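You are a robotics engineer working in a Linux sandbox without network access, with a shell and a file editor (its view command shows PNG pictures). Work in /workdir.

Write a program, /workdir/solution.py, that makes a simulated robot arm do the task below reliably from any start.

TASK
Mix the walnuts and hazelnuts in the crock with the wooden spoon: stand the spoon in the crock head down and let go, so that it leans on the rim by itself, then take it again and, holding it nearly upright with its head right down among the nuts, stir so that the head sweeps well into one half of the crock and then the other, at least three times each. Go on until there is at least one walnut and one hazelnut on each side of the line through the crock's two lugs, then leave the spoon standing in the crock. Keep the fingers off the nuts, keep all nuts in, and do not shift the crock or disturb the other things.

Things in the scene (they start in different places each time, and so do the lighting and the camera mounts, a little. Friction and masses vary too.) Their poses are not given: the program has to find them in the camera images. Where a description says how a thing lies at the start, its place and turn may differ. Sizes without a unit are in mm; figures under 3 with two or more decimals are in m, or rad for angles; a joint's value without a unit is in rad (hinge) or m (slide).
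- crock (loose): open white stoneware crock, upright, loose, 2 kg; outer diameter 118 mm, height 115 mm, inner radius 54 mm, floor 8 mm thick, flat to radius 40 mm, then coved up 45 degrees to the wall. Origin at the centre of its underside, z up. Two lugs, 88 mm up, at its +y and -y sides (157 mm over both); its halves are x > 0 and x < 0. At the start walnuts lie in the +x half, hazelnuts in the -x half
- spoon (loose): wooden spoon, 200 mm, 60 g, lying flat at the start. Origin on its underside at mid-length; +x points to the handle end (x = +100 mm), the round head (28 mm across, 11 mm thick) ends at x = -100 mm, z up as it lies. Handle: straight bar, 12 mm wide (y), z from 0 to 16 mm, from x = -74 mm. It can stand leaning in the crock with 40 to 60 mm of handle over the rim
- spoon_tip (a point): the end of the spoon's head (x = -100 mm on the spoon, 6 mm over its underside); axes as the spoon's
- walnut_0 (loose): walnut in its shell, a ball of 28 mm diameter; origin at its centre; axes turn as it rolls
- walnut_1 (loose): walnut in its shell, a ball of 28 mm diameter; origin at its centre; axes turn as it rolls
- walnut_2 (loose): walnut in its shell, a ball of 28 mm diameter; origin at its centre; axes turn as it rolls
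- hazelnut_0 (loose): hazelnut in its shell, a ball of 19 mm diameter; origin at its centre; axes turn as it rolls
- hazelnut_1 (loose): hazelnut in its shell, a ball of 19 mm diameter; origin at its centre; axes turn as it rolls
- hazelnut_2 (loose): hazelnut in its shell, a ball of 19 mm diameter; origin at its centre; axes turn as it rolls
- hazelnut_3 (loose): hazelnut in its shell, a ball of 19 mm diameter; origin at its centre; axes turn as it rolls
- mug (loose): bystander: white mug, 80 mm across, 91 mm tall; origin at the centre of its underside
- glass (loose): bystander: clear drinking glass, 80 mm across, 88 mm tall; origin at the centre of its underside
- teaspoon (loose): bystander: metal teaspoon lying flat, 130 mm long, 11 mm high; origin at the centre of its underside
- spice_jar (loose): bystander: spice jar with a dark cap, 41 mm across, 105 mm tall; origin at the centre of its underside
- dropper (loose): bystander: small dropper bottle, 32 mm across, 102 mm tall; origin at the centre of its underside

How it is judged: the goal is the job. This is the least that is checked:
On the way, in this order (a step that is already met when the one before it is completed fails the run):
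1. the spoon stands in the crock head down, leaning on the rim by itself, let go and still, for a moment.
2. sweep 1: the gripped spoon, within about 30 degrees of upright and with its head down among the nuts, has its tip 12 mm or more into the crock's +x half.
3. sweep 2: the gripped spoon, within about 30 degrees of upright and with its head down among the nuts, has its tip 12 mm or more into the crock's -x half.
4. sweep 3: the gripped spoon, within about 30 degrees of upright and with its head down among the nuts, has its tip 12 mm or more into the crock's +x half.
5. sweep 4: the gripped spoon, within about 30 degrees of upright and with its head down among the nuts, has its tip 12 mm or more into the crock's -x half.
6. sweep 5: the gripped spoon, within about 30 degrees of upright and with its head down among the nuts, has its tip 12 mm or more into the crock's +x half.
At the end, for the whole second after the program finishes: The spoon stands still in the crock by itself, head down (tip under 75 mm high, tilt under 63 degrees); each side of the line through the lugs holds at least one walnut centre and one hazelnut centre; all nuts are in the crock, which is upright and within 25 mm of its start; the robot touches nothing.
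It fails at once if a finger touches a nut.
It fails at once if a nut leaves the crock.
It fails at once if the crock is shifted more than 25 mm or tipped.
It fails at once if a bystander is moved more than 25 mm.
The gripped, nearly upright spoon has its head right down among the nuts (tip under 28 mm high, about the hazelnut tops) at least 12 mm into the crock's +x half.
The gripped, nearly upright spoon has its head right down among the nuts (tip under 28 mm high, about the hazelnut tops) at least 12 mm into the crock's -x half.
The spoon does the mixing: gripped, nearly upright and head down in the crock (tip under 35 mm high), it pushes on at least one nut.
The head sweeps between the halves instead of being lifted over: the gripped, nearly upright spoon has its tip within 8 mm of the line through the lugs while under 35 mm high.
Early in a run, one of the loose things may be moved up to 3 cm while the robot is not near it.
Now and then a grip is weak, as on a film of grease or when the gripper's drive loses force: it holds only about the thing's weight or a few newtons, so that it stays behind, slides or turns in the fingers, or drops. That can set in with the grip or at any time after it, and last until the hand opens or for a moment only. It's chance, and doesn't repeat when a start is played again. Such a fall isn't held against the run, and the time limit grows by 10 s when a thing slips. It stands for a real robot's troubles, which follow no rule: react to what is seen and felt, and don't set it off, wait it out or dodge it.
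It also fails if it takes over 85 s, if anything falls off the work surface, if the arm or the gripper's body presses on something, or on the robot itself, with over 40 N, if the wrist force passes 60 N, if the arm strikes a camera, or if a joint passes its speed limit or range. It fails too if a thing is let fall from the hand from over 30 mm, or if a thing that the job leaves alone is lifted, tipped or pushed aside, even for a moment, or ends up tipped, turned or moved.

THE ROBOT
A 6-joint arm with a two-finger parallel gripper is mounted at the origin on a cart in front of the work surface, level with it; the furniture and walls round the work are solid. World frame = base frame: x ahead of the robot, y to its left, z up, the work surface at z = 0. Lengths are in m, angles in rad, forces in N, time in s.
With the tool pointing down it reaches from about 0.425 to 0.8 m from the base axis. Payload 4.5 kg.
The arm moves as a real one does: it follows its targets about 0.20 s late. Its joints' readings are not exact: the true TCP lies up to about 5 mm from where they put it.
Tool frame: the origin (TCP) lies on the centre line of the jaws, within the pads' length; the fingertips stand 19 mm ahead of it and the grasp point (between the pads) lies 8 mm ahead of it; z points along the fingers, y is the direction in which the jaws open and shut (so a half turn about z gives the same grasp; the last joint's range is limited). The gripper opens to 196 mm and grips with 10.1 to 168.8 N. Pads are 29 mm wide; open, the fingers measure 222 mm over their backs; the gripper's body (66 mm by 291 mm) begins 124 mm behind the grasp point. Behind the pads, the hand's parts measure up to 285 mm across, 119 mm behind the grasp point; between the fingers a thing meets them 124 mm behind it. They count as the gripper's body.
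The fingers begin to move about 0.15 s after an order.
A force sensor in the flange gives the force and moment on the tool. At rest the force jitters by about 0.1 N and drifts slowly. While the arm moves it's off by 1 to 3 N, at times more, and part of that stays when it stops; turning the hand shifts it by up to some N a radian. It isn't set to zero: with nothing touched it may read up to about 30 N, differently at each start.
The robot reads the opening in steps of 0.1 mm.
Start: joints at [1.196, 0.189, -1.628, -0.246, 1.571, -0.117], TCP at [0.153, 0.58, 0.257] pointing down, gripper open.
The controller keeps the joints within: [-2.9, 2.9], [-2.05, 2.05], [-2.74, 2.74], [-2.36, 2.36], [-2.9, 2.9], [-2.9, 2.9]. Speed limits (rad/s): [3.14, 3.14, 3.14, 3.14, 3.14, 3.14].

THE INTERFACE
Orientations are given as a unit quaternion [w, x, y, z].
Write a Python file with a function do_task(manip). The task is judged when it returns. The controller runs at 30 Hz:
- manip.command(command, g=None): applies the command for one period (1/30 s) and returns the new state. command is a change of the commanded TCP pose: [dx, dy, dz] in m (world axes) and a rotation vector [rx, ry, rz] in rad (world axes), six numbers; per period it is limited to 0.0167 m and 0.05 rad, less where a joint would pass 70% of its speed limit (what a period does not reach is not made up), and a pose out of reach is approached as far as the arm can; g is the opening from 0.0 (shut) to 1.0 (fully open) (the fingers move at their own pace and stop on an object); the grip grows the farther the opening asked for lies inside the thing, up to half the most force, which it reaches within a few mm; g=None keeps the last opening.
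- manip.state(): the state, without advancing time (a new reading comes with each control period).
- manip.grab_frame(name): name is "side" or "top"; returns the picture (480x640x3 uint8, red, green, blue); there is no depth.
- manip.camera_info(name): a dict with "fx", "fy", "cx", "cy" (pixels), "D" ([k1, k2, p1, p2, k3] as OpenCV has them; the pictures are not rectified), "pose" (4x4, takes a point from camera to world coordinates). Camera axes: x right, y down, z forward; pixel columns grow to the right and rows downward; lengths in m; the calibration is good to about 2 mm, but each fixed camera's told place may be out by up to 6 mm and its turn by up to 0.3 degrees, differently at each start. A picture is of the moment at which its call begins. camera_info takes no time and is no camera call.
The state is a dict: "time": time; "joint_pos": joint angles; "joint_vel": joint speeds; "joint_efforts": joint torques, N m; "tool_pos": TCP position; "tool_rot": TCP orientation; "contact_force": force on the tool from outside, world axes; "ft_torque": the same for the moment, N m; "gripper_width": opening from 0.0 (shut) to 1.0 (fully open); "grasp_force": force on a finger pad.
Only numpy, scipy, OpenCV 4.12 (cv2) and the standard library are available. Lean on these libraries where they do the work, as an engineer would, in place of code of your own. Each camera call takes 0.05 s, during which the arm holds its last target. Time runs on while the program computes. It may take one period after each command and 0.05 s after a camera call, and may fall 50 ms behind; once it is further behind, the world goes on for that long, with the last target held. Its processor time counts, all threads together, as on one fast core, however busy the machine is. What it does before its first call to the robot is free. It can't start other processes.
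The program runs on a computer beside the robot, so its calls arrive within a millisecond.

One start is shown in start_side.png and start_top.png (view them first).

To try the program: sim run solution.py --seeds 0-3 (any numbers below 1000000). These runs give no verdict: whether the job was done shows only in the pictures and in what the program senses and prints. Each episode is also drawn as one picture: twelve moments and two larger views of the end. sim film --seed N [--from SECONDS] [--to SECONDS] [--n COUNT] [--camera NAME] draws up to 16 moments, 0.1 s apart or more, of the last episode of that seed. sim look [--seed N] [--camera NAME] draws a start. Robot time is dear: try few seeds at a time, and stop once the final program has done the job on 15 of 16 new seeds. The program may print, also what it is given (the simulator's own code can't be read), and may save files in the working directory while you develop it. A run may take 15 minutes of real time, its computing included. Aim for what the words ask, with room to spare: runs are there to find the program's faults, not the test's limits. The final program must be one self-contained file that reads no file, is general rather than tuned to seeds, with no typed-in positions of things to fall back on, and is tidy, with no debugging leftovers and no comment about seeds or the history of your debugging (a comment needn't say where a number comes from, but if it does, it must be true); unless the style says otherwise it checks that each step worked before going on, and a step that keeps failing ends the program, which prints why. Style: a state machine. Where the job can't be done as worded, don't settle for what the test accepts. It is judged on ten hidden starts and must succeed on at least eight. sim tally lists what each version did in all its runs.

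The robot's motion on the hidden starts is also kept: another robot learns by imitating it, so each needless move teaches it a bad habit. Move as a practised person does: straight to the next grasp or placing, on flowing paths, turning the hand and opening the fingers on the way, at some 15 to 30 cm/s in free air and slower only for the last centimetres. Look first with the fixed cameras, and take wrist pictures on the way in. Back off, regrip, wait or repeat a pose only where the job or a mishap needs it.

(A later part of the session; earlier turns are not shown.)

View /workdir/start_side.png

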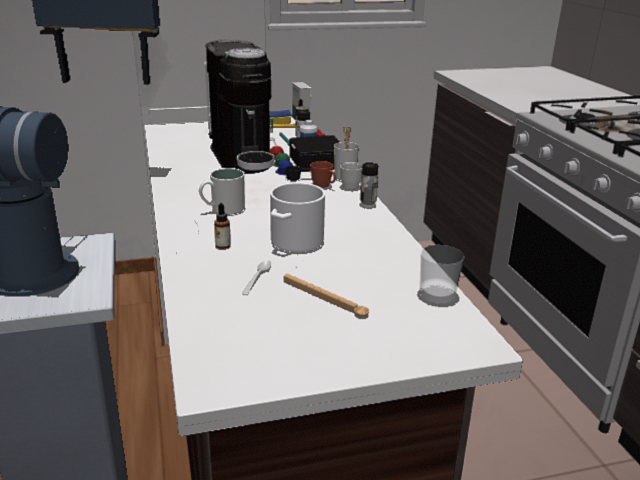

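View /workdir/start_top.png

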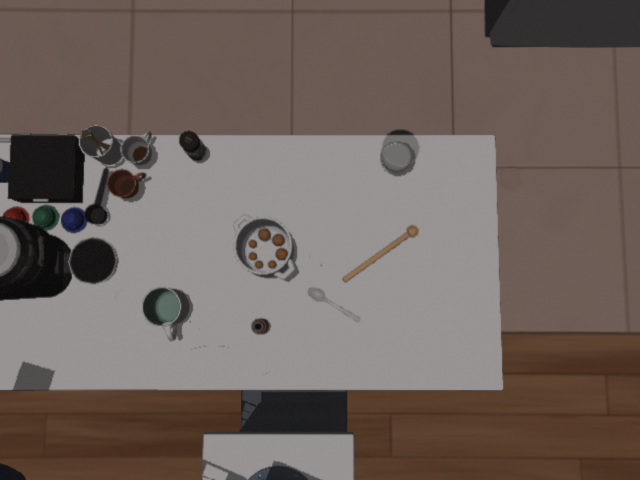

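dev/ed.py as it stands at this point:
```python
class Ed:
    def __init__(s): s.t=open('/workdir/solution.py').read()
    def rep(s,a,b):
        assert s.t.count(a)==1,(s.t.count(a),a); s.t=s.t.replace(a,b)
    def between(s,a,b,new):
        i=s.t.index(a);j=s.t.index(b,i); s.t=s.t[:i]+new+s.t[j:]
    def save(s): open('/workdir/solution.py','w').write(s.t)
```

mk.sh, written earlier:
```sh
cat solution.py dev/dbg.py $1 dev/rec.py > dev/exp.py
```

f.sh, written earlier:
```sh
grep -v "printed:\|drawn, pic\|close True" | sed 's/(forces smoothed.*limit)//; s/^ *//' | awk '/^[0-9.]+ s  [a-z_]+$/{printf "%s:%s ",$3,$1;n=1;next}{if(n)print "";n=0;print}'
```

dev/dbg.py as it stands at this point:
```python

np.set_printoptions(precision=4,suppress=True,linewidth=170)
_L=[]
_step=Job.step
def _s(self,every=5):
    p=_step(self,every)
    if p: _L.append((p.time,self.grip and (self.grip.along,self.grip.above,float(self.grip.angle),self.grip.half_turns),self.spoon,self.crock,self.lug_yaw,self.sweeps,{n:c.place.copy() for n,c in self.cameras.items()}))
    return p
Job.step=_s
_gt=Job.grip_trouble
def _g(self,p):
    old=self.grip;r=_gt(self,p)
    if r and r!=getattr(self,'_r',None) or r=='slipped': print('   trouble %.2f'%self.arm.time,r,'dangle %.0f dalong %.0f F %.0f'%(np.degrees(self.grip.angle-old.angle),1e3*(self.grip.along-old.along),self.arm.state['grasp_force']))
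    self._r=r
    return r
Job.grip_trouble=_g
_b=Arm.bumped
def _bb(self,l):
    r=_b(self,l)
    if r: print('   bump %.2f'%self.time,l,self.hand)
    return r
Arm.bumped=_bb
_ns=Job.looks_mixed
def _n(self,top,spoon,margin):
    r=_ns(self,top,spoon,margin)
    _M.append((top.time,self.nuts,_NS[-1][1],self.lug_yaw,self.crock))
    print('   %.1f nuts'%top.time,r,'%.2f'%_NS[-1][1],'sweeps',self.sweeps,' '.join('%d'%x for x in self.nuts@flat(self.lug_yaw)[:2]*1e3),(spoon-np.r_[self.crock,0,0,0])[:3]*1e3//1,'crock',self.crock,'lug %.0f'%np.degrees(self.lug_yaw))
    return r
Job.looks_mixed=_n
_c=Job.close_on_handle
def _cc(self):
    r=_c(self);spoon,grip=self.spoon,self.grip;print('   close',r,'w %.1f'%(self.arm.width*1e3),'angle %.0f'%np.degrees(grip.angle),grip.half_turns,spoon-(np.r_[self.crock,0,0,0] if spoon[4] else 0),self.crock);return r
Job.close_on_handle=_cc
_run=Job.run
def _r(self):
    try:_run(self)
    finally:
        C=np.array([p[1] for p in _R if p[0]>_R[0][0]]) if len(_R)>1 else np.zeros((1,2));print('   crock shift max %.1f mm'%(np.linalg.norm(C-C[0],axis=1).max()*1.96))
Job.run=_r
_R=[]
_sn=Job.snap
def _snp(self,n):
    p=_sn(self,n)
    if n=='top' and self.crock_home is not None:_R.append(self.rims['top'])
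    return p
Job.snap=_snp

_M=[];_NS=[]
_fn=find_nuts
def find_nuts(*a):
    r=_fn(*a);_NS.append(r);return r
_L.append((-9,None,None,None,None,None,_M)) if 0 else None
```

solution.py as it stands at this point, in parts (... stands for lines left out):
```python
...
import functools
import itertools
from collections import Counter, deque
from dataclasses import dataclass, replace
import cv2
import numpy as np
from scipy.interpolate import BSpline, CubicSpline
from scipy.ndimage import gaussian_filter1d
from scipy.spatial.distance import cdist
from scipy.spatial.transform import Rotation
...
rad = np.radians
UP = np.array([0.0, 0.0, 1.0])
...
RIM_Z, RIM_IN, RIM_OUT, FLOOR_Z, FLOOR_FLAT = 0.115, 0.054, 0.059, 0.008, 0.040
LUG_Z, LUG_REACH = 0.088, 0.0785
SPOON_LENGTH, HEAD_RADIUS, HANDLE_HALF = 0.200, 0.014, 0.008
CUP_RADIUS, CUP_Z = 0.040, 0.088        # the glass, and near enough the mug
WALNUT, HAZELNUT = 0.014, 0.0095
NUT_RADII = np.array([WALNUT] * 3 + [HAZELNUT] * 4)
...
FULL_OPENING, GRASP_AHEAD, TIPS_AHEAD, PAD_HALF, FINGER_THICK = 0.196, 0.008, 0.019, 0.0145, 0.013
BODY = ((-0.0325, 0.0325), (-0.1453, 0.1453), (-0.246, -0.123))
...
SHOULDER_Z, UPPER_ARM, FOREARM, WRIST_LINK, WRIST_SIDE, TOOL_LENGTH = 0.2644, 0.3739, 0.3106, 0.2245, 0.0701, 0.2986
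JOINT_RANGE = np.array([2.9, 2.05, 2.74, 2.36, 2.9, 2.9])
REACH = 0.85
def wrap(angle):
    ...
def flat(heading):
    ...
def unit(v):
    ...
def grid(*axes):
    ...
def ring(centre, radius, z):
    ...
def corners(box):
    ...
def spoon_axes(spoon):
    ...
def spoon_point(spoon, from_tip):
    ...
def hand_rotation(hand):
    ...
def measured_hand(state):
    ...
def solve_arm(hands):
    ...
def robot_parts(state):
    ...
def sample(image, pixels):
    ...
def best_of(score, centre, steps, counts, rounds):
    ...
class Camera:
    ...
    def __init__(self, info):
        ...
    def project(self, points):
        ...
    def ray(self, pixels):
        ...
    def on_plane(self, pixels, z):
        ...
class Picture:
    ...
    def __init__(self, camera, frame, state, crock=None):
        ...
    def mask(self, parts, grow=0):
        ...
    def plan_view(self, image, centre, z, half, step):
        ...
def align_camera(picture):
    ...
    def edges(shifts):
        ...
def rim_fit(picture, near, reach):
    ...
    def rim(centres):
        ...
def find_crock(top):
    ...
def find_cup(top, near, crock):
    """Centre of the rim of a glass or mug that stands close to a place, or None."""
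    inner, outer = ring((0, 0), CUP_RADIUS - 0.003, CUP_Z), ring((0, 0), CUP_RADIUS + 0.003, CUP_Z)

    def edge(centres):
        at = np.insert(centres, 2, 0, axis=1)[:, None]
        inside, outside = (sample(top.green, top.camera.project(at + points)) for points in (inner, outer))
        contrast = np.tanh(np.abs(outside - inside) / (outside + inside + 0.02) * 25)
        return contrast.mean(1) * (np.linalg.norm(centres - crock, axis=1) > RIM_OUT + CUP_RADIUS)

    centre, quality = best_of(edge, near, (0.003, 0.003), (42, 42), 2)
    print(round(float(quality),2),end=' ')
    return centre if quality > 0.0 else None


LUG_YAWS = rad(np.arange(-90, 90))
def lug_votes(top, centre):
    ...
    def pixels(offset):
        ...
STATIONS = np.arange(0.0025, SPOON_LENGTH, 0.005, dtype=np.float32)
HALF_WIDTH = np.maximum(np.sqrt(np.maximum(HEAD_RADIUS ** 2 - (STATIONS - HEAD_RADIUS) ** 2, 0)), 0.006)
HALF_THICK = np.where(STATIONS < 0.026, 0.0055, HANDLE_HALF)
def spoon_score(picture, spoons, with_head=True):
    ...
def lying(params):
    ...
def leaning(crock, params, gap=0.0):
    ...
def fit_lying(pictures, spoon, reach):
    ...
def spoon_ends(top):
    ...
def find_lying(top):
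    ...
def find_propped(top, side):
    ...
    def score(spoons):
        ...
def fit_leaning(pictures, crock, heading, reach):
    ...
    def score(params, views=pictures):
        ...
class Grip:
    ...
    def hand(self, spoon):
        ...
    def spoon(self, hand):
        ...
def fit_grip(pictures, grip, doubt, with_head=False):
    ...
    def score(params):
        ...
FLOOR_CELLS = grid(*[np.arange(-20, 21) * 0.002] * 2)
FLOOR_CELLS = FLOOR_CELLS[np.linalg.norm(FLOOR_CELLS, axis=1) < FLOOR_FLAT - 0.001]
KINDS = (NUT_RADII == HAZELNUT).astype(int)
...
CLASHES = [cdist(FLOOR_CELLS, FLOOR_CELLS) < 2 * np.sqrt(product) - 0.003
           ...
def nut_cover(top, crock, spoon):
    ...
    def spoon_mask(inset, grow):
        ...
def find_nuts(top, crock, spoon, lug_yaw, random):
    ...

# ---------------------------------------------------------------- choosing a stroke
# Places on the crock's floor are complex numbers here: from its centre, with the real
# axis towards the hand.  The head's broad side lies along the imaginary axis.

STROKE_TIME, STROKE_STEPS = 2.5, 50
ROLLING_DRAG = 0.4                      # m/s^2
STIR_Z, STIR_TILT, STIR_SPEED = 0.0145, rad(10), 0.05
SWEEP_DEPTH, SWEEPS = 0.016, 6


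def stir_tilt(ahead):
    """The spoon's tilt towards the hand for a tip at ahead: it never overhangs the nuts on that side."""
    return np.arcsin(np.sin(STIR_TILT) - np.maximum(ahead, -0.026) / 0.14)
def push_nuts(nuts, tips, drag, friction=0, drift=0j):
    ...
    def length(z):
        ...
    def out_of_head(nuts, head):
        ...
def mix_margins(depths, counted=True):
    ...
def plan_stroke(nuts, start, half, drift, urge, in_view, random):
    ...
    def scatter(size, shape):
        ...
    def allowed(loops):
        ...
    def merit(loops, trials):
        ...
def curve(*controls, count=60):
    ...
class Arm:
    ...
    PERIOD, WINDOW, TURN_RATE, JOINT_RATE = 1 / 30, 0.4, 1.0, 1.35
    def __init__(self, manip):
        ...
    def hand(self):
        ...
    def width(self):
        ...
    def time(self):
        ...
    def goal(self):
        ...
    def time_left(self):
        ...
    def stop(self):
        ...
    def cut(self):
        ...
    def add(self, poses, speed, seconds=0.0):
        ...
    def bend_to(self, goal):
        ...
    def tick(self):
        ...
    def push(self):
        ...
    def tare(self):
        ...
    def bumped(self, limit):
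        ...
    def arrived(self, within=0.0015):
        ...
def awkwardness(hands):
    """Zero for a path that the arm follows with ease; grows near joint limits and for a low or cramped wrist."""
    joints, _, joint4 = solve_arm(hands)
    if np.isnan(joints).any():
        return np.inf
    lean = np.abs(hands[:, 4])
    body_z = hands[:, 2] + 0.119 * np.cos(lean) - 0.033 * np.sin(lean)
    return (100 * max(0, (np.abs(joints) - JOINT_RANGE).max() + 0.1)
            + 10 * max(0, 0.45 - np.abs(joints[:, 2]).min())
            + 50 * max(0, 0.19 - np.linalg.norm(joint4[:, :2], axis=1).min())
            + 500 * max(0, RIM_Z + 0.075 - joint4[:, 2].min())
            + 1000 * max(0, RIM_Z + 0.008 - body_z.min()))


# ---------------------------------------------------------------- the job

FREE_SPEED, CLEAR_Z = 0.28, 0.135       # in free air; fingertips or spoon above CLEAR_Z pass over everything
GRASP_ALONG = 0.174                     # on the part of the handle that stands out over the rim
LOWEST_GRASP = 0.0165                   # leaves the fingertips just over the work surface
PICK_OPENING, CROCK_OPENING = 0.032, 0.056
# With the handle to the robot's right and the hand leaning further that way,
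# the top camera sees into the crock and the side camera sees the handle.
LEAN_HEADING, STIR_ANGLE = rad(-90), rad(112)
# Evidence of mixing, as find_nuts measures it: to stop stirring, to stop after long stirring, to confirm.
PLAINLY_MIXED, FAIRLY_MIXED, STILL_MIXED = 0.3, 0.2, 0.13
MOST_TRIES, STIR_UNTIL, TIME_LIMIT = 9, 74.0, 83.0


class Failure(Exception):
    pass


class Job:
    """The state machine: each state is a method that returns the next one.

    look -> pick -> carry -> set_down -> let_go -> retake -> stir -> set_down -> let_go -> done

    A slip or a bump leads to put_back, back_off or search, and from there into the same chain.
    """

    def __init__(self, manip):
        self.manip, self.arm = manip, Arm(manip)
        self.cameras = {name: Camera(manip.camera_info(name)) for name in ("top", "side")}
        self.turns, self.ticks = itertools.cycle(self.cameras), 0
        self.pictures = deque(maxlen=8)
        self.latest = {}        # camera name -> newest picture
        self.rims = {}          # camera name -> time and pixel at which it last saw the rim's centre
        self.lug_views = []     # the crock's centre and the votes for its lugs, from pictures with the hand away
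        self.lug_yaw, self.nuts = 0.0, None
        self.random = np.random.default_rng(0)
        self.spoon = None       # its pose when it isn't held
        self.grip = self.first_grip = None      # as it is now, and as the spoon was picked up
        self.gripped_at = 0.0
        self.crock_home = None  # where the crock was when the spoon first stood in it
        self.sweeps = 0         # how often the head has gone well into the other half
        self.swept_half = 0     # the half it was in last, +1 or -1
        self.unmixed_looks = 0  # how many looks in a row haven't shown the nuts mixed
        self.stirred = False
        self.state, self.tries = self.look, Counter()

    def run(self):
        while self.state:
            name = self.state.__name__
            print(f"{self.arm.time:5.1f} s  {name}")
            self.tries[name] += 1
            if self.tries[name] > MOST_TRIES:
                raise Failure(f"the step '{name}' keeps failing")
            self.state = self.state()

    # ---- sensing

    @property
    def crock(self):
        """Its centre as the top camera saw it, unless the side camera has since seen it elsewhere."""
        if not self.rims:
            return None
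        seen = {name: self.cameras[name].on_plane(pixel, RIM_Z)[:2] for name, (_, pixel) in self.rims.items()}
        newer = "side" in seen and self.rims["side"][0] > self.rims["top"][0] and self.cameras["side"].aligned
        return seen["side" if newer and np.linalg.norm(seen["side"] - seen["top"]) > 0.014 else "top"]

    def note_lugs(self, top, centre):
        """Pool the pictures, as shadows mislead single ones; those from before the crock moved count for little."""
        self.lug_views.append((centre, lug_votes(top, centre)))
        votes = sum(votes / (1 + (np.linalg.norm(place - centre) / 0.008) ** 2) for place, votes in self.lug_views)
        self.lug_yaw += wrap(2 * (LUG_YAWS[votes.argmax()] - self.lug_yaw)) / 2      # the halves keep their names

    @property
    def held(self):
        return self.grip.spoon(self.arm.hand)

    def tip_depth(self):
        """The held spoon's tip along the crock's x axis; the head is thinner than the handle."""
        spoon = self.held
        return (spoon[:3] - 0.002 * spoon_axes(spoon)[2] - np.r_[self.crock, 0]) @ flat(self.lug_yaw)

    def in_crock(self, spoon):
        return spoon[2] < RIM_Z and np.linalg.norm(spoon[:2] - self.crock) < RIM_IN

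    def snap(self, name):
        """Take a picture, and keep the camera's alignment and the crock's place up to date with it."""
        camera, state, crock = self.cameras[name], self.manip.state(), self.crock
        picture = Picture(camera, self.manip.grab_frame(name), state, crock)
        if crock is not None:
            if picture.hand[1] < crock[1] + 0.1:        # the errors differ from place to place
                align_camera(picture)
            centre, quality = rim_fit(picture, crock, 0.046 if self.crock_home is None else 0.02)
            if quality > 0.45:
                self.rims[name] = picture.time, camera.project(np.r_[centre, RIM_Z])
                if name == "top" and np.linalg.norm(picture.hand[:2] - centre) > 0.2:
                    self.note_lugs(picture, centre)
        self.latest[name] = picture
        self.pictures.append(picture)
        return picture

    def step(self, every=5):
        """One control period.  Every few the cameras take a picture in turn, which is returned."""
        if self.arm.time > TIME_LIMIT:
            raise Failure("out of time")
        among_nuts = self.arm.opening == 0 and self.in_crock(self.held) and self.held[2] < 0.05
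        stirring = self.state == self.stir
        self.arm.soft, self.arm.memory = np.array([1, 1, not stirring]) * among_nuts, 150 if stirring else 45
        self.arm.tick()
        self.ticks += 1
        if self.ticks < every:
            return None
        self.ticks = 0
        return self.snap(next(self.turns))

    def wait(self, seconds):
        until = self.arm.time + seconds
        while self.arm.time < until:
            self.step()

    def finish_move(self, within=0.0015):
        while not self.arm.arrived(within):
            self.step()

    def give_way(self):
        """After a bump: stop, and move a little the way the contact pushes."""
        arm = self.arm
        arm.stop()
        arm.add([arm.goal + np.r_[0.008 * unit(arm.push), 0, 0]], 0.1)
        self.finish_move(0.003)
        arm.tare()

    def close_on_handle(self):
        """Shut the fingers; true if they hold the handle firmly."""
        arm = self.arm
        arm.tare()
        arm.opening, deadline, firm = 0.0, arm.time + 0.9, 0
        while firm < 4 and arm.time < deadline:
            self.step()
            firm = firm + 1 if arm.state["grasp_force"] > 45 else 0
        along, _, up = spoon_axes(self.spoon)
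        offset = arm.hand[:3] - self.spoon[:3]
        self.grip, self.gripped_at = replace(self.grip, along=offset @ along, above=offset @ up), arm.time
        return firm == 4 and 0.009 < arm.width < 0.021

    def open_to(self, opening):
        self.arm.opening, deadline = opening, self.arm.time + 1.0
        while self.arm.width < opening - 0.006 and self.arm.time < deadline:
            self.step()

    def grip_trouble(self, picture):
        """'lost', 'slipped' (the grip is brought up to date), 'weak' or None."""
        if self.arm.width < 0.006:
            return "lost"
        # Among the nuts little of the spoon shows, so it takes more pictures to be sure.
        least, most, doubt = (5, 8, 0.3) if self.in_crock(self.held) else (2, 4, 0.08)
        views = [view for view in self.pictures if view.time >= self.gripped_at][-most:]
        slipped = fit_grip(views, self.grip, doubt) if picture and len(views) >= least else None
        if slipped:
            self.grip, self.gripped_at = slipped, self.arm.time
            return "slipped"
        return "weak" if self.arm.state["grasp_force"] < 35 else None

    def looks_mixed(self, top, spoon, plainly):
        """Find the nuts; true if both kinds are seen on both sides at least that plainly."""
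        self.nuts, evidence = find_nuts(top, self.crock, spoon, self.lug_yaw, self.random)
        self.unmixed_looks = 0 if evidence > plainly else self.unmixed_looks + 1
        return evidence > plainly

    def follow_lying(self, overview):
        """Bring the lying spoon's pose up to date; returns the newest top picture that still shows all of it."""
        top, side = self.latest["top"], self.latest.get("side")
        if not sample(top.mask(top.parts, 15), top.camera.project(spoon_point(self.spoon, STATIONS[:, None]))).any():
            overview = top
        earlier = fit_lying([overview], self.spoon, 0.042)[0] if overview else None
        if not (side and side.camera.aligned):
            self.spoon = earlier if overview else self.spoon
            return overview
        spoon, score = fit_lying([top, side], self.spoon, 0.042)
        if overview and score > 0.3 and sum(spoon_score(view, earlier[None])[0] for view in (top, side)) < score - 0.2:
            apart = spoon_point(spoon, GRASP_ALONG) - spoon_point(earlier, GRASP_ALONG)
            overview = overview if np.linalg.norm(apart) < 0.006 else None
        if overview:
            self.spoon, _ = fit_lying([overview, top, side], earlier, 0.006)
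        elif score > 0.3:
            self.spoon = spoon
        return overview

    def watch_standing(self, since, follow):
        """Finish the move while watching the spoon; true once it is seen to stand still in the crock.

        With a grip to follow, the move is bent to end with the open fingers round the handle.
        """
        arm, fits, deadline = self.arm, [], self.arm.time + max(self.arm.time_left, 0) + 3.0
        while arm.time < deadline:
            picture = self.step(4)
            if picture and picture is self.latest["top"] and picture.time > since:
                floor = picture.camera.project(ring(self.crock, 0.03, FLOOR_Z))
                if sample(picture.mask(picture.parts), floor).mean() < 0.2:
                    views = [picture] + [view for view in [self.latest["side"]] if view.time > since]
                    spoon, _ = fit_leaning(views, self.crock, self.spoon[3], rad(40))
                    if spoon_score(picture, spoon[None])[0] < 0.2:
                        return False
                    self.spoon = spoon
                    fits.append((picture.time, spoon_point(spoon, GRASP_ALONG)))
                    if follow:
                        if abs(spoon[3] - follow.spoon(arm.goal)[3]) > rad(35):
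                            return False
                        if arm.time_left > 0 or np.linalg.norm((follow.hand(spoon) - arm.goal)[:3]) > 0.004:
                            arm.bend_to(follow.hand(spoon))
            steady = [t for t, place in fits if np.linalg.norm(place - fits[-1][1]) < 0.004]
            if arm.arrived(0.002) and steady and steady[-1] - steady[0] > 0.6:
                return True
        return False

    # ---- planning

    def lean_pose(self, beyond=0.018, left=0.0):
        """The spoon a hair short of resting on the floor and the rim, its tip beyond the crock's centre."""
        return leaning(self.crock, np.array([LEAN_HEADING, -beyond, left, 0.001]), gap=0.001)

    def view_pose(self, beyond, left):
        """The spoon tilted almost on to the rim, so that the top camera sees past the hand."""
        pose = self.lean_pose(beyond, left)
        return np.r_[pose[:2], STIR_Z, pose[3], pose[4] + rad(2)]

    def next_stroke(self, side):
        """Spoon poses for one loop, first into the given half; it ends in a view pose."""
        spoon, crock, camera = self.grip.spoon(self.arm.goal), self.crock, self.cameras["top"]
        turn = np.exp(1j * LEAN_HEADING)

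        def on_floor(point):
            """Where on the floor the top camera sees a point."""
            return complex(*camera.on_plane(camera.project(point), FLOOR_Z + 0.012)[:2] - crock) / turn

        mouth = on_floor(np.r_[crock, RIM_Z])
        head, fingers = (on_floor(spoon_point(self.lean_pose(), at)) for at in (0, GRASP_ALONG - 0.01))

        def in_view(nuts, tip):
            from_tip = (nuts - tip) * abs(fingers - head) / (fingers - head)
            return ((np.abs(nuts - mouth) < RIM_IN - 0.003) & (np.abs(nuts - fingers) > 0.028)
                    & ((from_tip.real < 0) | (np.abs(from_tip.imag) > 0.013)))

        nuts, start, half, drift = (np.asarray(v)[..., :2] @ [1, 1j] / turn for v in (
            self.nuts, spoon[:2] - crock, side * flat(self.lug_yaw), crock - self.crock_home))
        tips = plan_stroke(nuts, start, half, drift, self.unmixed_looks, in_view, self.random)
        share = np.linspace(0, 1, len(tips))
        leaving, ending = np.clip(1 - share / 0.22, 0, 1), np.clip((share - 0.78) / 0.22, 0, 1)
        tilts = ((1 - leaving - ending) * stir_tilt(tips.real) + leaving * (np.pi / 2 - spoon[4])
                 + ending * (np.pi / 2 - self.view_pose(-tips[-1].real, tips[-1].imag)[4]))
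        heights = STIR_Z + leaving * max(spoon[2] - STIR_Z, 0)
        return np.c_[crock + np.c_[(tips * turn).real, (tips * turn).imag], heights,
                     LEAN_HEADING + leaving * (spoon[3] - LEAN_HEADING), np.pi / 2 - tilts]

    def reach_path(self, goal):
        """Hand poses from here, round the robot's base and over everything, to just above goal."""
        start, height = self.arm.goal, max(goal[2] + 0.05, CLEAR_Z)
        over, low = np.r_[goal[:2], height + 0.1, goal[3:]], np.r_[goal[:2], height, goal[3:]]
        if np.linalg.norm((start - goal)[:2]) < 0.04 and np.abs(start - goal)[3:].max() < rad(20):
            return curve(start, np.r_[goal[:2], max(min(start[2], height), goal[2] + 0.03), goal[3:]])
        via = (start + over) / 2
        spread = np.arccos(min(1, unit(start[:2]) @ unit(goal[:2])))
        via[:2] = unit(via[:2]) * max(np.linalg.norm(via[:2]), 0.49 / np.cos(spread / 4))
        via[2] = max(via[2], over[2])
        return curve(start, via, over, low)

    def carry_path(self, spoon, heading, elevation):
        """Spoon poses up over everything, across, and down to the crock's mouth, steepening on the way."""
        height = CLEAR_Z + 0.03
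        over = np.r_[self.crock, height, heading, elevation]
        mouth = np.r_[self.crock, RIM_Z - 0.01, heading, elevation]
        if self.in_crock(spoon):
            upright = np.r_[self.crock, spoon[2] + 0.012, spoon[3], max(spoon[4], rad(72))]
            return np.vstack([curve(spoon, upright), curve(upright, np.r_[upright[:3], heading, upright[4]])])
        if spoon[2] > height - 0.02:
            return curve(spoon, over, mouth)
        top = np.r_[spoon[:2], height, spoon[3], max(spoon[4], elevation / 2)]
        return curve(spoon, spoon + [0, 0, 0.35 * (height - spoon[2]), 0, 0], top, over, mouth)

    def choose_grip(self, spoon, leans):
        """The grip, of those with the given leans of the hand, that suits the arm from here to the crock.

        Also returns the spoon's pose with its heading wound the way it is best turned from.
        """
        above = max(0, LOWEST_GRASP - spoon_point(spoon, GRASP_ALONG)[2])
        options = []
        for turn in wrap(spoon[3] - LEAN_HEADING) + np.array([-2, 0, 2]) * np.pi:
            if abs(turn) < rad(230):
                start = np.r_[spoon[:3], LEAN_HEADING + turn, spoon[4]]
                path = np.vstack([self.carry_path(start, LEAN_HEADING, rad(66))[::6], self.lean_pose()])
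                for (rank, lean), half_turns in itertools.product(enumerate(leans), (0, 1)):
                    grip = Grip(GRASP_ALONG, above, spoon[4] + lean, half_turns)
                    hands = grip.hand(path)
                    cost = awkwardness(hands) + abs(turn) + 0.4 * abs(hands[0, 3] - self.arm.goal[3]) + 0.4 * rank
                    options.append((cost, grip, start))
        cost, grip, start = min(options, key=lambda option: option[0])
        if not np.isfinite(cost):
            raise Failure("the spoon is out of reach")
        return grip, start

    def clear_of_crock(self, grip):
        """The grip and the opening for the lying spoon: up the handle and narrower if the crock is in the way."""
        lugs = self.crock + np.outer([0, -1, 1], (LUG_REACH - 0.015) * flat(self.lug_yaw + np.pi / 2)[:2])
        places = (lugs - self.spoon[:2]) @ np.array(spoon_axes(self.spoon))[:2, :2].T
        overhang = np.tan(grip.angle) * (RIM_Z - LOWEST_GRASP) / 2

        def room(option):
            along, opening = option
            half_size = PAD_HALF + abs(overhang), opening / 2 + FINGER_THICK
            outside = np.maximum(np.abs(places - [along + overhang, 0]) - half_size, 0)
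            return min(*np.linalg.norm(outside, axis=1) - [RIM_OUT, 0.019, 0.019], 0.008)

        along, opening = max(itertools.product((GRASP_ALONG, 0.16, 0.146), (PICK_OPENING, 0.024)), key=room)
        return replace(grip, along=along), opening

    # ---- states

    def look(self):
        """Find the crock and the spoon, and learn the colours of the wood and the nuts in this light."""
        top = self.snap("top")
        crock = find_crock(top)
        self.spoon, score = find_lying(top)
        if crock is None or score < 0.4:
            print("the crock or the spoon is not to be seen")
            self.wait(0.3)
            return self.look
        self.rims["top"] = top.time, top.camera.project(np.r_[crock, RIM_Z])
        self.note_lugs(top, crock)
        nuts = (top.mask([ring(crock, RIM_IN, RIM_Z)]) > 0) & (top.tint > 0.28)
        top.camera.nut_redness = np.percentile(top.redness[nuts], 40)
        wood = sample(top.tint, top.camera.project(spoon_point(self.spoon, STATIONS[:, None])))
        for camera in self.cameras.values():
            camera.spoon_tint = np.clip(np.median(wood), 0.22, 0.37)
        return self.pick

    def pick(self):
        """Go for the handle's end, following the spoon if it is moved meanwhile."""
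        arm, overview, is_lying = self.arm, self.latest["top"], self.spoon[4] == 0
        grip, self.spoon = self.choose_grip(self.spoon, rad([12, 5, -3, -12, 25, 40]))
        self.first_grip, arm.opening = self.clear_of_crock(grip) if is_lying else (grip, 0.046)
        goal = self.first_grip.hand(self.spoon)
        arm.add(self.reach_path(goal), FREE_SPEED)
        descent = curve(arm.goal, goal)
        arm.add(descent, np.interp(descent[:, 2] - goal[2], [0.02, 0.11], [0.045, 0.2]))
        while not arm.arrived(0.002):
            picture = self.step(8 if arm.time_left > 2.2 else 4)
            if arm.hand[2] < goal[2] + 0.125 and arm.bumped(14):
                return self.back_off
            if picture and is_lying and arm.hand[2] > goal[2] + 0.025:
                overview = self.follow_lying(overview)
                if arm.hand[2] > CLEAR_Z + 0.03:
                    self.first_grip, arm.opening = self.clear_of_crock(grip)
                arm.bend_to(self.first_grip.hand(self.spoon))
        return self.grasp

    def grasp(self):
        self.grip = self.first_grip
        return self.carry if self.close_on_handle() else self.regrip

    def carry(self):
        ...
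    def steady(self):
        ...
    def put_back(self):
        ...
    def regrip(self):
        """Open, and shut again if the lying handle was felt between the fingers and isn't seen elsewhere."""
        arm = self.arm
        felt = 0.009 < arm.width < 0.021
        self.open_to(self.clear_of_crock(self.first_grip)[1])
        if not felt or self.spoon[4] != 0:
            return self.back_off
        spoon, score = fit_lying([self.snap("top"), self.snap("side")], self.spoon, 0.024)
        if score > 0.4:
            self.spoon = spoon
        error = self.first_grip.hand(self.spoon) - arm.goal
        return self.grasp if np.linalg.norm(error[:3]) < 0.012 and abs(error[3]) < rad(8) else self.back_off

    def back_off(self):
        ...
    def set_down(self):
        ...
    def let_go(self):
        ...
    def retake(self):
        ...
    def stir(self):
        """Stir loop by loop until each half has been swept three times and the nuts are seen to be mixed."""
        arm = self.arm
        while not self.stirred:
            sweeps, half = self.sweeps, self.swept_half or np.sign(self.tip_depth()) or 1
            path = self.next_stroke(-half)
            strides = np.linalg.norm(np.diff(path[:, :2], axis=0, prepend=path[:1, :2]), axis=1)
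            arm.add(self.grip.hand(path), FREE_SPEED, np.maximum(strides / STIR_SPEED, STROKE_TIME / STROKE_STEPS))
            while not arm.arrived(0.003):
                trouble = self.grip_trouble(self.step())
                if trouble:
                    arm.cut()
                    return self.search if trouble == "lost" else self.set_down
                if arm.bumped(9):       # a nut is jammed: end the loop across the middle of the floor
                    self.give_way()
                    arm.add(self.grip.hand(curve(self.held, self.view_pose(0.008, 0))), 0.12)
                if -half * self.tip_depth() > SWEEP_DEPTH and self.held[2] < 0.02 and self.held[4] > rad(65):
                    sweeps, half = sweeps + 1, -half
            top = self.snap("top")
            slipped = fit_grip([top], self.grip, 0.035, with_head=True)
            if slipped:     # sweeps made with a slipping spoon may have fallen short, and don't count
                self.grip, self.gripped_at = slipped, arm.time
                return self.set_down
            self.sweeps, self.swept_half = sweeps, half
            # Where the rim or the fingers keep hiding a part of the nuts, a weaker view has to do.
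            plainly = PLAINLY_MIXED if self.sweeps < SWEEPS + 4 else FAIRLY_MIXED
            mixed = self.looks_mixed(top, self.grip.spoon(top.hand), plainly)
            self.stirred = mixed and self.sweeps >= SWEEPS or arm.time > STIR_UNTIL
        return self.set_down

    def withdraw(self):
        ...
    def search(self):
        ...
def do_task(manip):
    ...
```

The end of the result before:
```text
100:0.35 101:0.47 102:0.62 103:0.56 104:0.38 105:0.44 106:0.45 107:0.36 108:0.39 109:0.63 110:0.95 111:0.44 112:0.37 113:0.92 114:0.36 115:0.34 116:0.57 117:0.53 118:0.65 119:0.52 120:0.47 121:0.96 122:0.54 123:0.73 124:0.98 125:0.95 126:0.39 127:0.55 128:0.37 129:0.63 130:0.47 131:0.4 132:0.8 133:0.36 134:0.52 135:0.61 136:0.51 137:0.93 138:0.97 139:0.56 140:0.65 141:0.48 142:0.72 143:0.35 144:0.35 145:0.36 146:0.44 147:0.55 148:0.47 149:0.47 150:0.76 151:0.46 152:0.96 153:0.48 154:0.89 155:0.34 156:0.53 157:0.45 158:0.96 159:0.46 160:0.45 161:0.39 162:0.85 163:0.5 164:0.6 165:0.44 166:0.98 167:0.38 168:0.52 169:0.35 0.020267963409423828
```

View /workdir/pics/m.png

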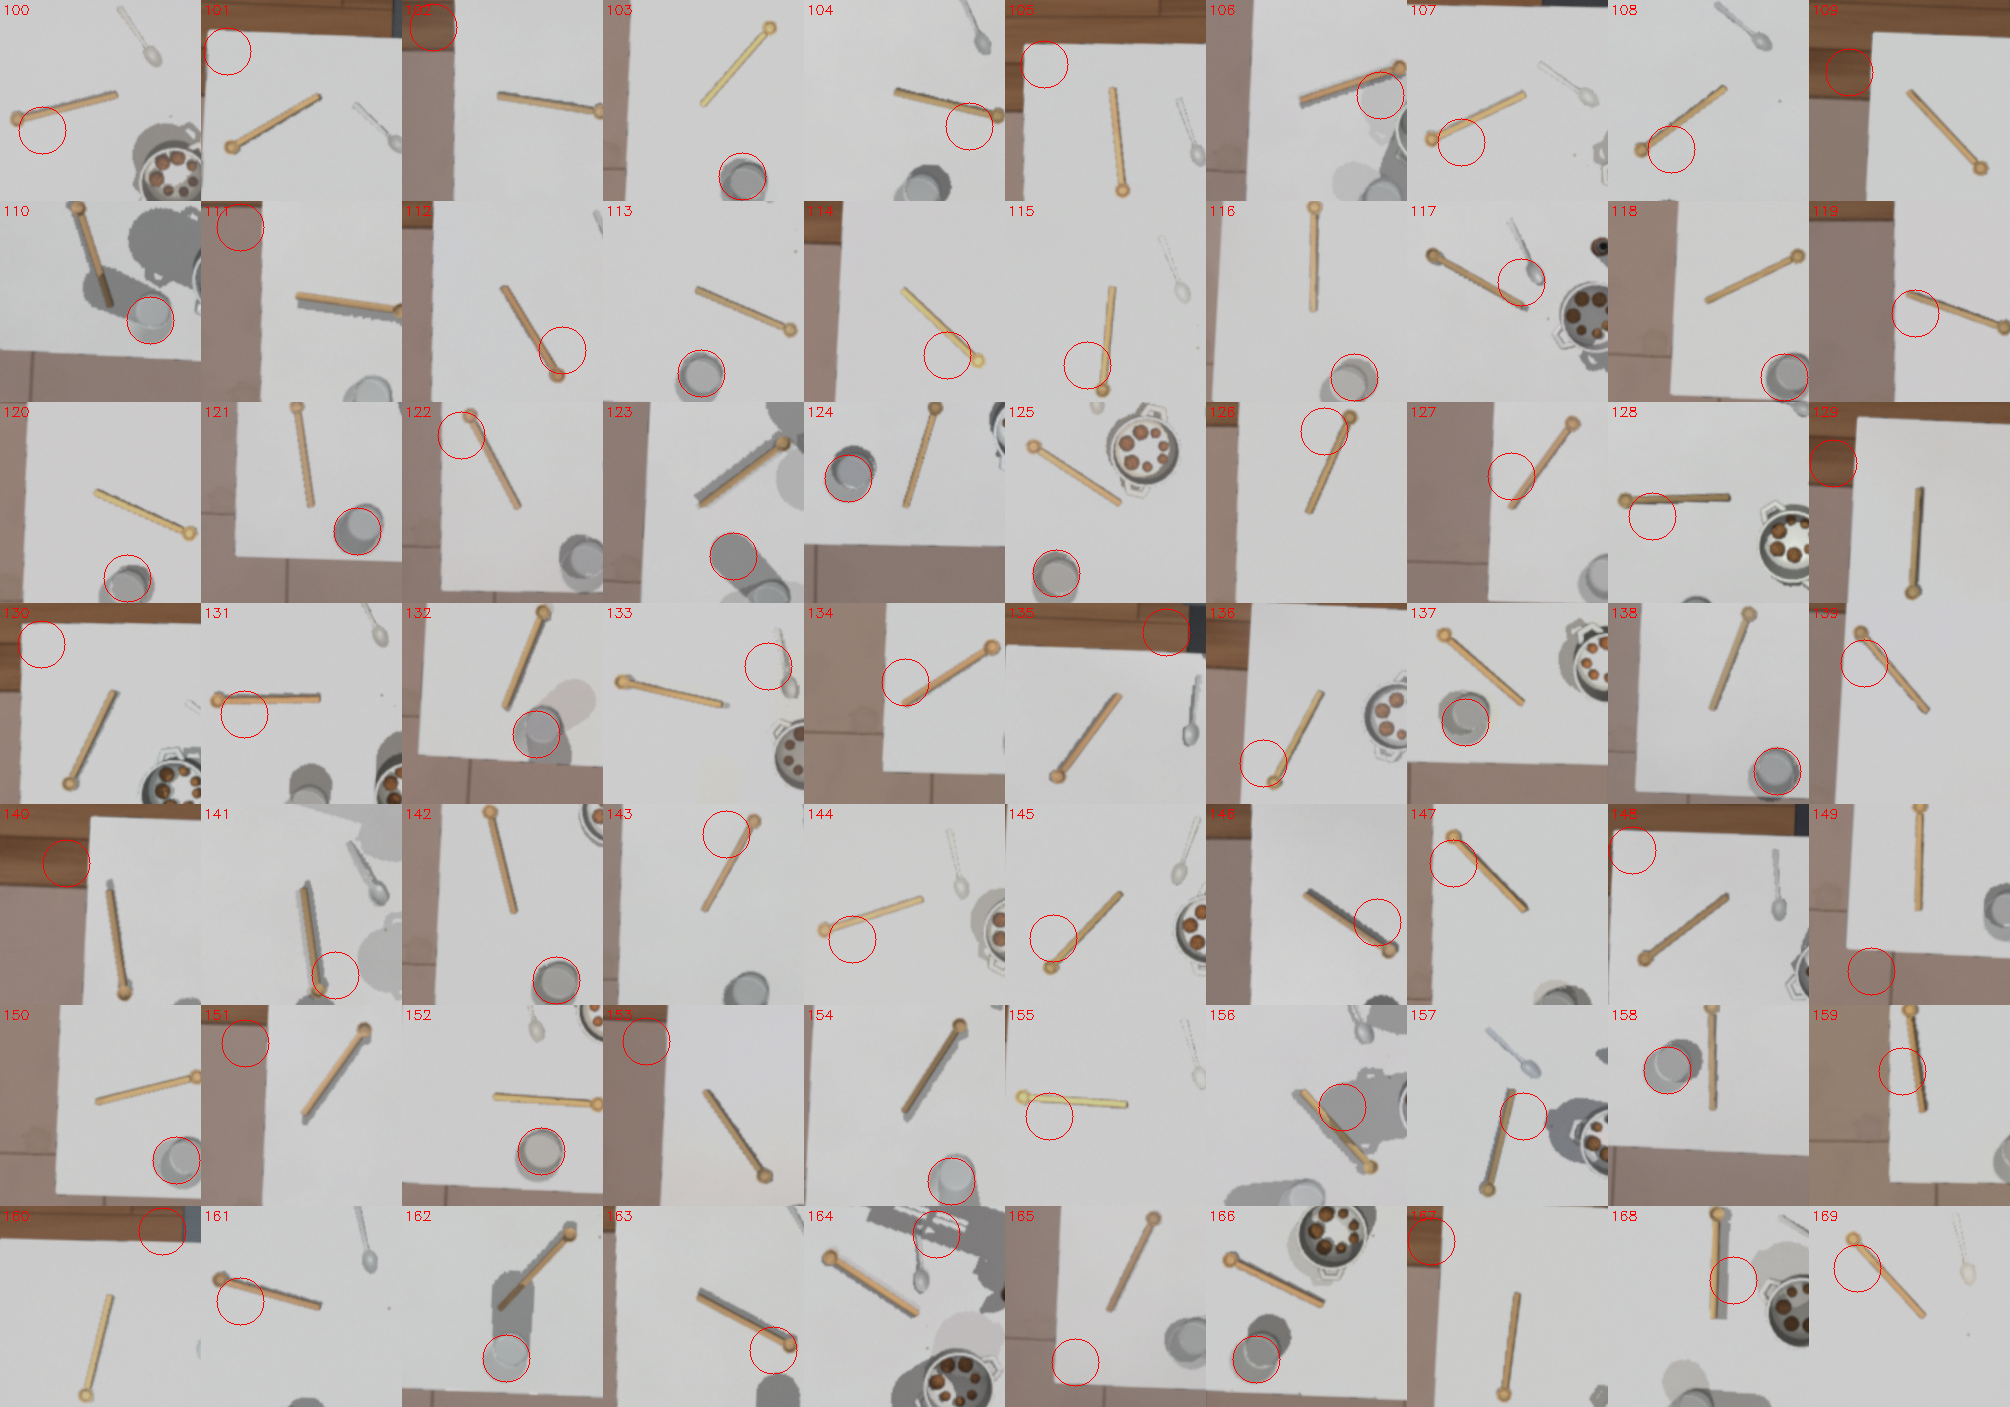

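```bash
cd /workdir && cat > dev/e16.py <<'E'
from ed import Ed
e=Ed()
e.rep("    print(round(float(quality),2),end=' ')\n","");e.rep("quality > 0.0 else","quality > 0.72 else")
e.between("    def clear_of_crock(","    # ---- states",'''    def make_room(self):
        """Shift the grip along the lying handle, right the hand or narrow it, if the crock or a cup is in the way."""
        lugs = self.crock + np.outer([-1, 1], (LUG_REACH - 0.015) * flat(self.lug_yaw + np.pi / 2)[:2])
        things = [(self.crock, RIM_OUT), (lugs[0], 0.019), (lugs[1], 0.019)]
        if self.cup is not None:
            things.append((self.cameras["top"].on_plane(self.cup, CUP_Z)[:2], CUP_RADIUS))
        places, radii = (np.array(column) for column in zip(*things))
        places = (places - self.spoon[:2]) @ np.array(spoon_axes(self.spoon))[:2, :2].T
        grip = self.first_grip

        def room(option):
            angle, along, opening = option
            overhang = np.tan(angle) * (RIM_Z - LOWEST_GRASP) / 2
            half_size = PAD_HALF + abs(overhang), opening / 2 + FINGER_THICK
            outside = np.maximum(np.abs(places - [along + overhang, 0]) - half_size, 0)
            return min(*np.linalg.norm(outside, axis=1) - radii, 0.012)

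        if room((grip.angle, grip.along, self.arm.opening)) < 0.008:
            ends = np.array([self.spoon, self.lean_pose()])
            angles = [grip.angle] + [angle for angle in rad([0, -8])
                                     if awkwardness(replace(grip, angle=angle).hand(ends)) < 1]
            options = itertools.product(angles, (GRASP_ALONG, 0.186, 0.16, 0.146), (PICK_OPENING, 0.024))
            angle, along, self.arm.opening = max(options, key=room)
            self.first_grip = replace(grip, angle=angle, along=along)

''')
e.rep('''        grip, self.spoon = self.choose_grip(self.spoon, rad([12, 5, -3, -12, 25, 40]))
        self.first_grip, arm.opening = self.clear_of_crock(grip) if is_lying else (grip, 0.046)
''','''        self.first_grip, self.spoon = self.choose_grip(self.spoon, rad([12, 5, -3, -12, 25, 40]))
        arm.opening = PICK_OPENING if is_lying else 0.046
        if is_lying:
            self.make_room()
''')
e.rep('''                if arm.hand[2] > CLEAR_Z + 0.03:
                    self.first_grip, arm.opening = self.clear_of_crock(grip)
''','''                if arm.hand[2] > CLEAR_Z:
                    self.make_room()
''')
e.rep("        self.grip = self.first_grip\n","        self.grip, self.pick_opening = self.first_grip, self.arm.opening\n")
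e.rep("self.open_to(self.clear_of_crock(self.first_grip)[1])","self.open_to(self.pick_opening)")
e.rep("        self.gripped_at = 0.0\n","        self.gripped_at, self.pick_opening = 0.0, PICK_OPENING\n        self.cup = None         # top camera's pixel of the centre of a cup's rim next to the handle\n")
e.rep('''        self.note_lugs(top, crock)
''','''        self.note_lugs(top, crock)
        cup = find_cup(top, spoon_point(self.spoon, GRASP_ALONG)[:2], crock)
        self.cup = None if cup is None else top.camera.project(np.r_[cup, CUP_Z])
''')
e.save()
E
cd dev; python3 e16.py; cd ..; sed -i "s/'angle %.0f'%np.degrees(grip.angle)/'angle %.0f along %.0f'%(np.degrees(grip.angle),grip.along*1e3)/" dev/dbg.py; sed -i 's/\\|close True//' dev/f.sh; rm data/fr_* data/run_* data/dbg_* data/nut_*; sh mk.sh; sim run dev/exp.py --seeds 125,132,137,158 | sh dev/f.sh
```

```text
seed 125: ran (32.91 s, 0.66 s of it while the program computed)
peaks : {'wrist_N': 12.53, 'joint_speed': 0.5}
look:0.0 pick:0.0 grasp:5.2 
close True w 11.5 angle 0 along 146 0 [ 0.4731 -0.2969  0.008   1.0414  0.    ] [ 0.5045 -0.0893]
carry:5.5 
trouble 5.65 weak dangle 0 dalong 0 F 20
put_back:5.7 regrip:6.4 grasp:6.6 
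close True w 11.5 angle 0 along 146 0 [ 0.478  -0.2995  0.008   1.0414  0.    ] [ 0.5055 -0.0898]
carry:7.1 set_down:11.4 let_go:13.6 retake:13.9 
16.2 nuts False 0.00 sweeps 0 -15 -19 -34 12 37 9 28 [-1. 27. 12.] crock [ 0.4993 -0.0851] lug 80
close True w 11.6 angle 112 along 173 0 [-0.0006  0.0277  0.012  -1.56    0.9613] [ 0.4995 -0.0849]
stir:17.1 
21.4 nuts True 0.74 sweeps 2 -17 11 -32 31 29 -31 36 [-3. 12. 16.] crock [ 0.4998 -0.0846] lug 80
25.0 nuts True 0.64 sweeps 4 11 -14 -33 -32 31 36 33 [ 3. 21. 16.] crock [ 0.499  -0.0849] lug 80
28.7 nuts True 0.60 sweeps 6 -35 11 -14 36 31 31 -32 [ 3. 16. 16.] crock [ 0.499  -0.0846] lug 80
set_down:28.7 let_go:30.0 withdraw:30.4 
31.4 nuts True 0.61 sweeps 6 11 -14 -33 -32 16 36 30 [ 2. 29. 14.] crock [ 0.4993 -0.0849] lug 80
crock shift max 0.9 mm
done: the nuts are mixed and the spoon stands in the crock
log 1060
seed 132: ran (29.38 s, 0.5 s of it while the program computed)
peaks : {'wrist_N': 7.05, 'joint_speed': 0.5}
look:0.0 pick:0.0 grasp:5.8 
close True w 11.5 angle 0 along 147 0 [ 0.5218 -0.2316  0.008  -0.3237  0.    ] [0.4763 0.0646]
carry:6.1 set_down:9.3 let_go:10.7 retake:11.2 
13.7 nuts False 0.00 sweeps 0 15 33 17 -11 -12 -33 -33 [ 1. 24. 12.] crock [0.4755 0.0647] lug 40
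close True w 12.1 angle 112 along 171 0 [ 0.0013  0.024   0.012  -1.6247  0.9852] [0.4755 0.0649]
stir:14.3 
18.7 nuts True 0.55 sweeps 2 26 -4 -30 -34 36 -12 -7 [ 4. 22. 14.] crock [0.4716 0.0617] lug 40
22.5 nuts True 0.46 sweeps 4 -22 5 29 37 13 -22 -9 [ 0. 10. 14.] crock [0.4716 0.0617] lug 40
26.2 nuts True 0.31 sweeps 6 -19 29 7 35 -21 12 -10 [ 6. 12. 14.] crock [0.4713 0.0617] lug 40
set_down:26.2 let_go:26.7 withdraw:27.2 
28.0 nuts True 0.71 sweeps 6 -24 26 0 -9 -21 36 12 [ 2. 20. 12.] crock [0.4718 0.0615] lug 40
crock shift max 6.0 mm
done: the nuts are mixed and the spoon stands in the crock
log 6866
seed 137: ran (28.85 s, 0.57 s of it while the program computed)
peaks : {'wrist_N': 3.76, 'joint_speed': 0.48}
look:0.0 pick:0.0 grasp:5.3 
close True w 11.5 angle 12 along 186 0 [ 0.5818 -0.3411  0.008   0.866   0.    ] [ 0.6126 -0.0269]
carry:5.7 set_down:9.3 let_go:10.8 retake:11.2 
13.6 nuts False 0.00 sweeps 0 -26 -32 -11 10 13 33 34 [ 0. 20. 12.] crock [ 0.613  -0.0265] lug -58
close True w 11.5 angle 112 along 172 0 [ 0.0019  0.0197  0.012  -1.6047  1.0098] [ 0.6117 -0.0257]
stir:14.2 
17.8 nuts True 0.48 sweeps 2 22 -26 -2 31 -26 19 34 [ 0. 14. 14.] crock [ 0.6125 -0.0272] lug -58
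21.2 nuts False 0.29 sweeps 4 21 -26 -3 32 -28 20 35 [-4. 17. 14.] crock [ 0.612 -0.027] lug -58
25.5 nuts True 0.60 sweeps 6 -18 32 13 -28 33 18 21 [ 2. 21. 14.] crock [ 0.6122 -0.0265] lug -58
set_down:25.5 let_go:26.1 withdraw:26.5 
27.4 nuts True 0.57 sweeps 6 -18 13 30 21 -29 33 -13 [ 0. 34. 14.] crock [ 0.6122 -0.0265] lug -58
crock shift max 1.5 mm
done: the nuts are mixed and the spoon stands in the crock
log 3970
seed 158: ran (33.09 s, 0.76 s of it while the program computed)
peaks : {'wrist_N': 5.52, 'joint_speed': 0.49}
look:0.0 pick:0.0 grasp:5.5 
close True w 11.5 angle 12 along 174 0 [ 0.5168 -0.2028  0.008   0.082   0.    ] [0.5035 0.1463]
carry:5.9 set_down:9.0 let_go:10.5 retake:10.9 
13.2 nuts False 0.00 sweeps 0 34 17 18 -12 -32 -10 -33 [ 0. 21. 14.] crock [0.5008 0.1454] lug 66
close True w 11.7 angle 112 along 171 0 [-0.0003  0.0215  0.014  -1.5924  0.9929] [0.5016 0.1457]
stir:13.8 
17.9 nuts False 0.00 sweeps 2 9 -15 29 -27 -32 -38 -30 [ 2. 16. 14.] crock [0.5011 0.1457] lug 66
21.8 nuts False 0.21 sweeps 4 18 -12 -32 3 -28 35 -12 [ 1. 10. 14.] crock [0.5008 0.1459] lug 66
25.9 nuts False 0.17 sweeps 6 19 -6 -28 4 -37 35 -28 [ 3. 14. 14.] crock [0.5013 0.1457] lug 66
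29.8 nuts True 0.36 sweeps 8 2 -33 25 35 7 -31 -13 [-3. 10. 14.] crock [0.5011 0.1457] lug 66
set_down:29.8 let_go:30.3 withdraw:30.7 
31.7 nuts True 0.19 sweeps 8 2 -38 -31 -13 7 34 31 [-2. 31. 14.] crock [0.5011 0.1457] lug 66
crock shift max 1.1 mm
done: the nuts are mixed and the spoon stands in the crock
log 9260
4 run
```

```bash
cd /workdir && sed -i 's/STIR_Z, STIR_TILT, STIR_SPEED = 0.0145/STIR_Z, STIR_TILT, STIR_SPEED = 0.016/; s/self.held\[2\] < 0.02 and self.held\[4\]/self.held[2] < 0.021 and self.held[4]/' solution.py && cat > dev/inj.py <<'E'
_ji=Job.__init__
class _Inj:
    def __init__(s,m,job): s.m,s.job,s.t0,s.over=m,job,None,False
    def __getattr__(s,n): return getattr(s.m,n)
    def command(s,c,g=None):
        j=s.job;st=s.m.state()
        if s.t0 is None and g==0 and eval(WHEN): s.t0=st['time'];print('   INJECT %.2f'%s.t0,j.held)
        if s.t0 is not None and not s.over:
            if g or st['time']>s.t0+DUR: s.over=True
            else: g=GAP/FULL_OPENING
        return s.m.command(c,g)
def _jin(self,m): _ji(self,_Inj(m,self))
Job.__init__=_jin
E
t(){ (cat dev/inj.py; echo "WHEN=\"$2\";GAP=$3;DUR=$4") > dev/i2.py; sh mk.sh dev/i2.py; sim run dev/exp.py --seeds $1 | sh dev/f.sh | grep -v "nuts [TF]"; }; declare -f t > dev/inj.sh; rm -f data/fr_* data/run_* data/dbg_* data/nut_*
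t 21 "j.state==j.carry and j.held[2]>.14" .0118 9; t 22 "j.state==j.carry and j.held[2]>.06" .02 .4;  t 23 "j.state==j.stir and j.held[4]>1.4" .03 .6
```

```text
seed 21: ran (32.86 s, 0.59 s of it while the program computed)
peaks : {'wrist_N': 4.07, 'joint_speed': 0.55}
look:0.0 pick:0.0 grasp:5.5 
close True w 11.5 angle 12 along 174 1 [ 0.4727 -0.1682  0.008  -1.1565  0.    ] [ 0.6698 -0.114 ]
carry:6.0 
INJECT 7.27 [ 0.4917 -0.1626  0.1422 -1.1917  0.5032]
trouble 7.48 weak dangle 0 dalong 0 F 21
set_down:7.7 let_go:9.2 retake:9.6 
close True w 11.5 angle 112 along 169 1 [ 0.0001  0.044   0.016  -1.5278  0.8506] [ 0.6698 -0.1163]
stir:13.6 
set_down:27.9 let_go:29.3 withdraw:29.7 
crock shift max 1.1 mm
done: the nuts are mixed and the spoon stands in the crock
log 7068
1 run
seed 22: ran (47.23 s, 0.96 s of it while the program computed)
peaks : {'wrist_N': 7.65, 'joint_speed': 0.48}
look:0.0 pick:0.0 grasp:5.1 
close True w 11.5 angle 12 along 174 1 [ 0.6324 -0.3027  0.008  -3.8739  0.    ] [ 0.5193 -0.0685]
carry:5.6 
INJECT 6.42 [ 0.6336 -0.3029  0.0661 -3.8733  0.0968]
trouble 6.63 weak dangle 0 dalong 0 F 0
trouble 7.13 lost dangle 0 dalong 0 F 0
search:7.1 pick:11.3 grasp:14.9 
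close True w 11.5 angle 12 along 174 1 [ 0.6352 -0.3012  0.008  -3.8153  0.    ] [ 0.5195 -0.0686]
carry:15.4 set_down:19.0 let_go:20.4 retake:20.9 
close True w 11.9 angle 112 along 172 1 [-0.0001  0.0208  0.012  -1.6154  1.0104] [ 0.5205 -0.067 ]
stir:23.7 
trouble 24.40 weak dangle 0 dalong 0 F 13
set_down:24.4 let_go:25.1 retake:25.5 
close True w 12.1 angle 112 along 172 1 [ 0.0007  0.0255  0.012  -1.6283  0.9777] [ 0.5205 -0.0667]
stir:27.5 
bump 29.97 9 [ 0.5333 -0.0888  0.188   1.5693 -0.3774]
set_down:43.8 let_go:44.4 withdraw:44.8 
crock shift max 2.7 mm
done: the nuts are mixed and the spoon stands in the crock
log 0981
1 run
seed 23: ran (34.09 s, 0.74 s of it while the program computed)
peaks : {'wrist_N': 19.79, 'joint_speed': 0.48}
look:0.0 pick:0.0 grasp:5.3 
close True w 11.5 angle 12 along 174 0 [ 0.4543 -0.2075  0.008  -0.141   0.    ] [ 0.5059 -0.079 ]
carry:5.8 set_down:8.3 let_go:9.8 retake:10.2 
close True w 11.5 angle 112 along 171 0 [ 0.0034  0.0374  0.012  -1.6151  0.9041] [ 0.5049 -0.078 ]
stir:13.1 
INJECT 14.64 [ 0.5092 -0.084   0.0152 -1.5724  1.402 ]
trouble 14.86 weak dangle 0 dalong 0 F 0
set_down:14.9 
trouble 15.57 lost dangle 0 dalong 0 F 0
search:15.6 retake:16.9 
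close True w 15.5 angle 112 along 173 0 [-0.0097  0.0421  0.016  -1.3417  0.8497] [ 0.5134 -0.0798]
stir:18.9 
set_down:30.7 let_go:31.3 withdraw:31.7 
crock shift max 9.4 mm
done: the nuts are mixed and the spoon stands in the crock
log 0169
1 run
```

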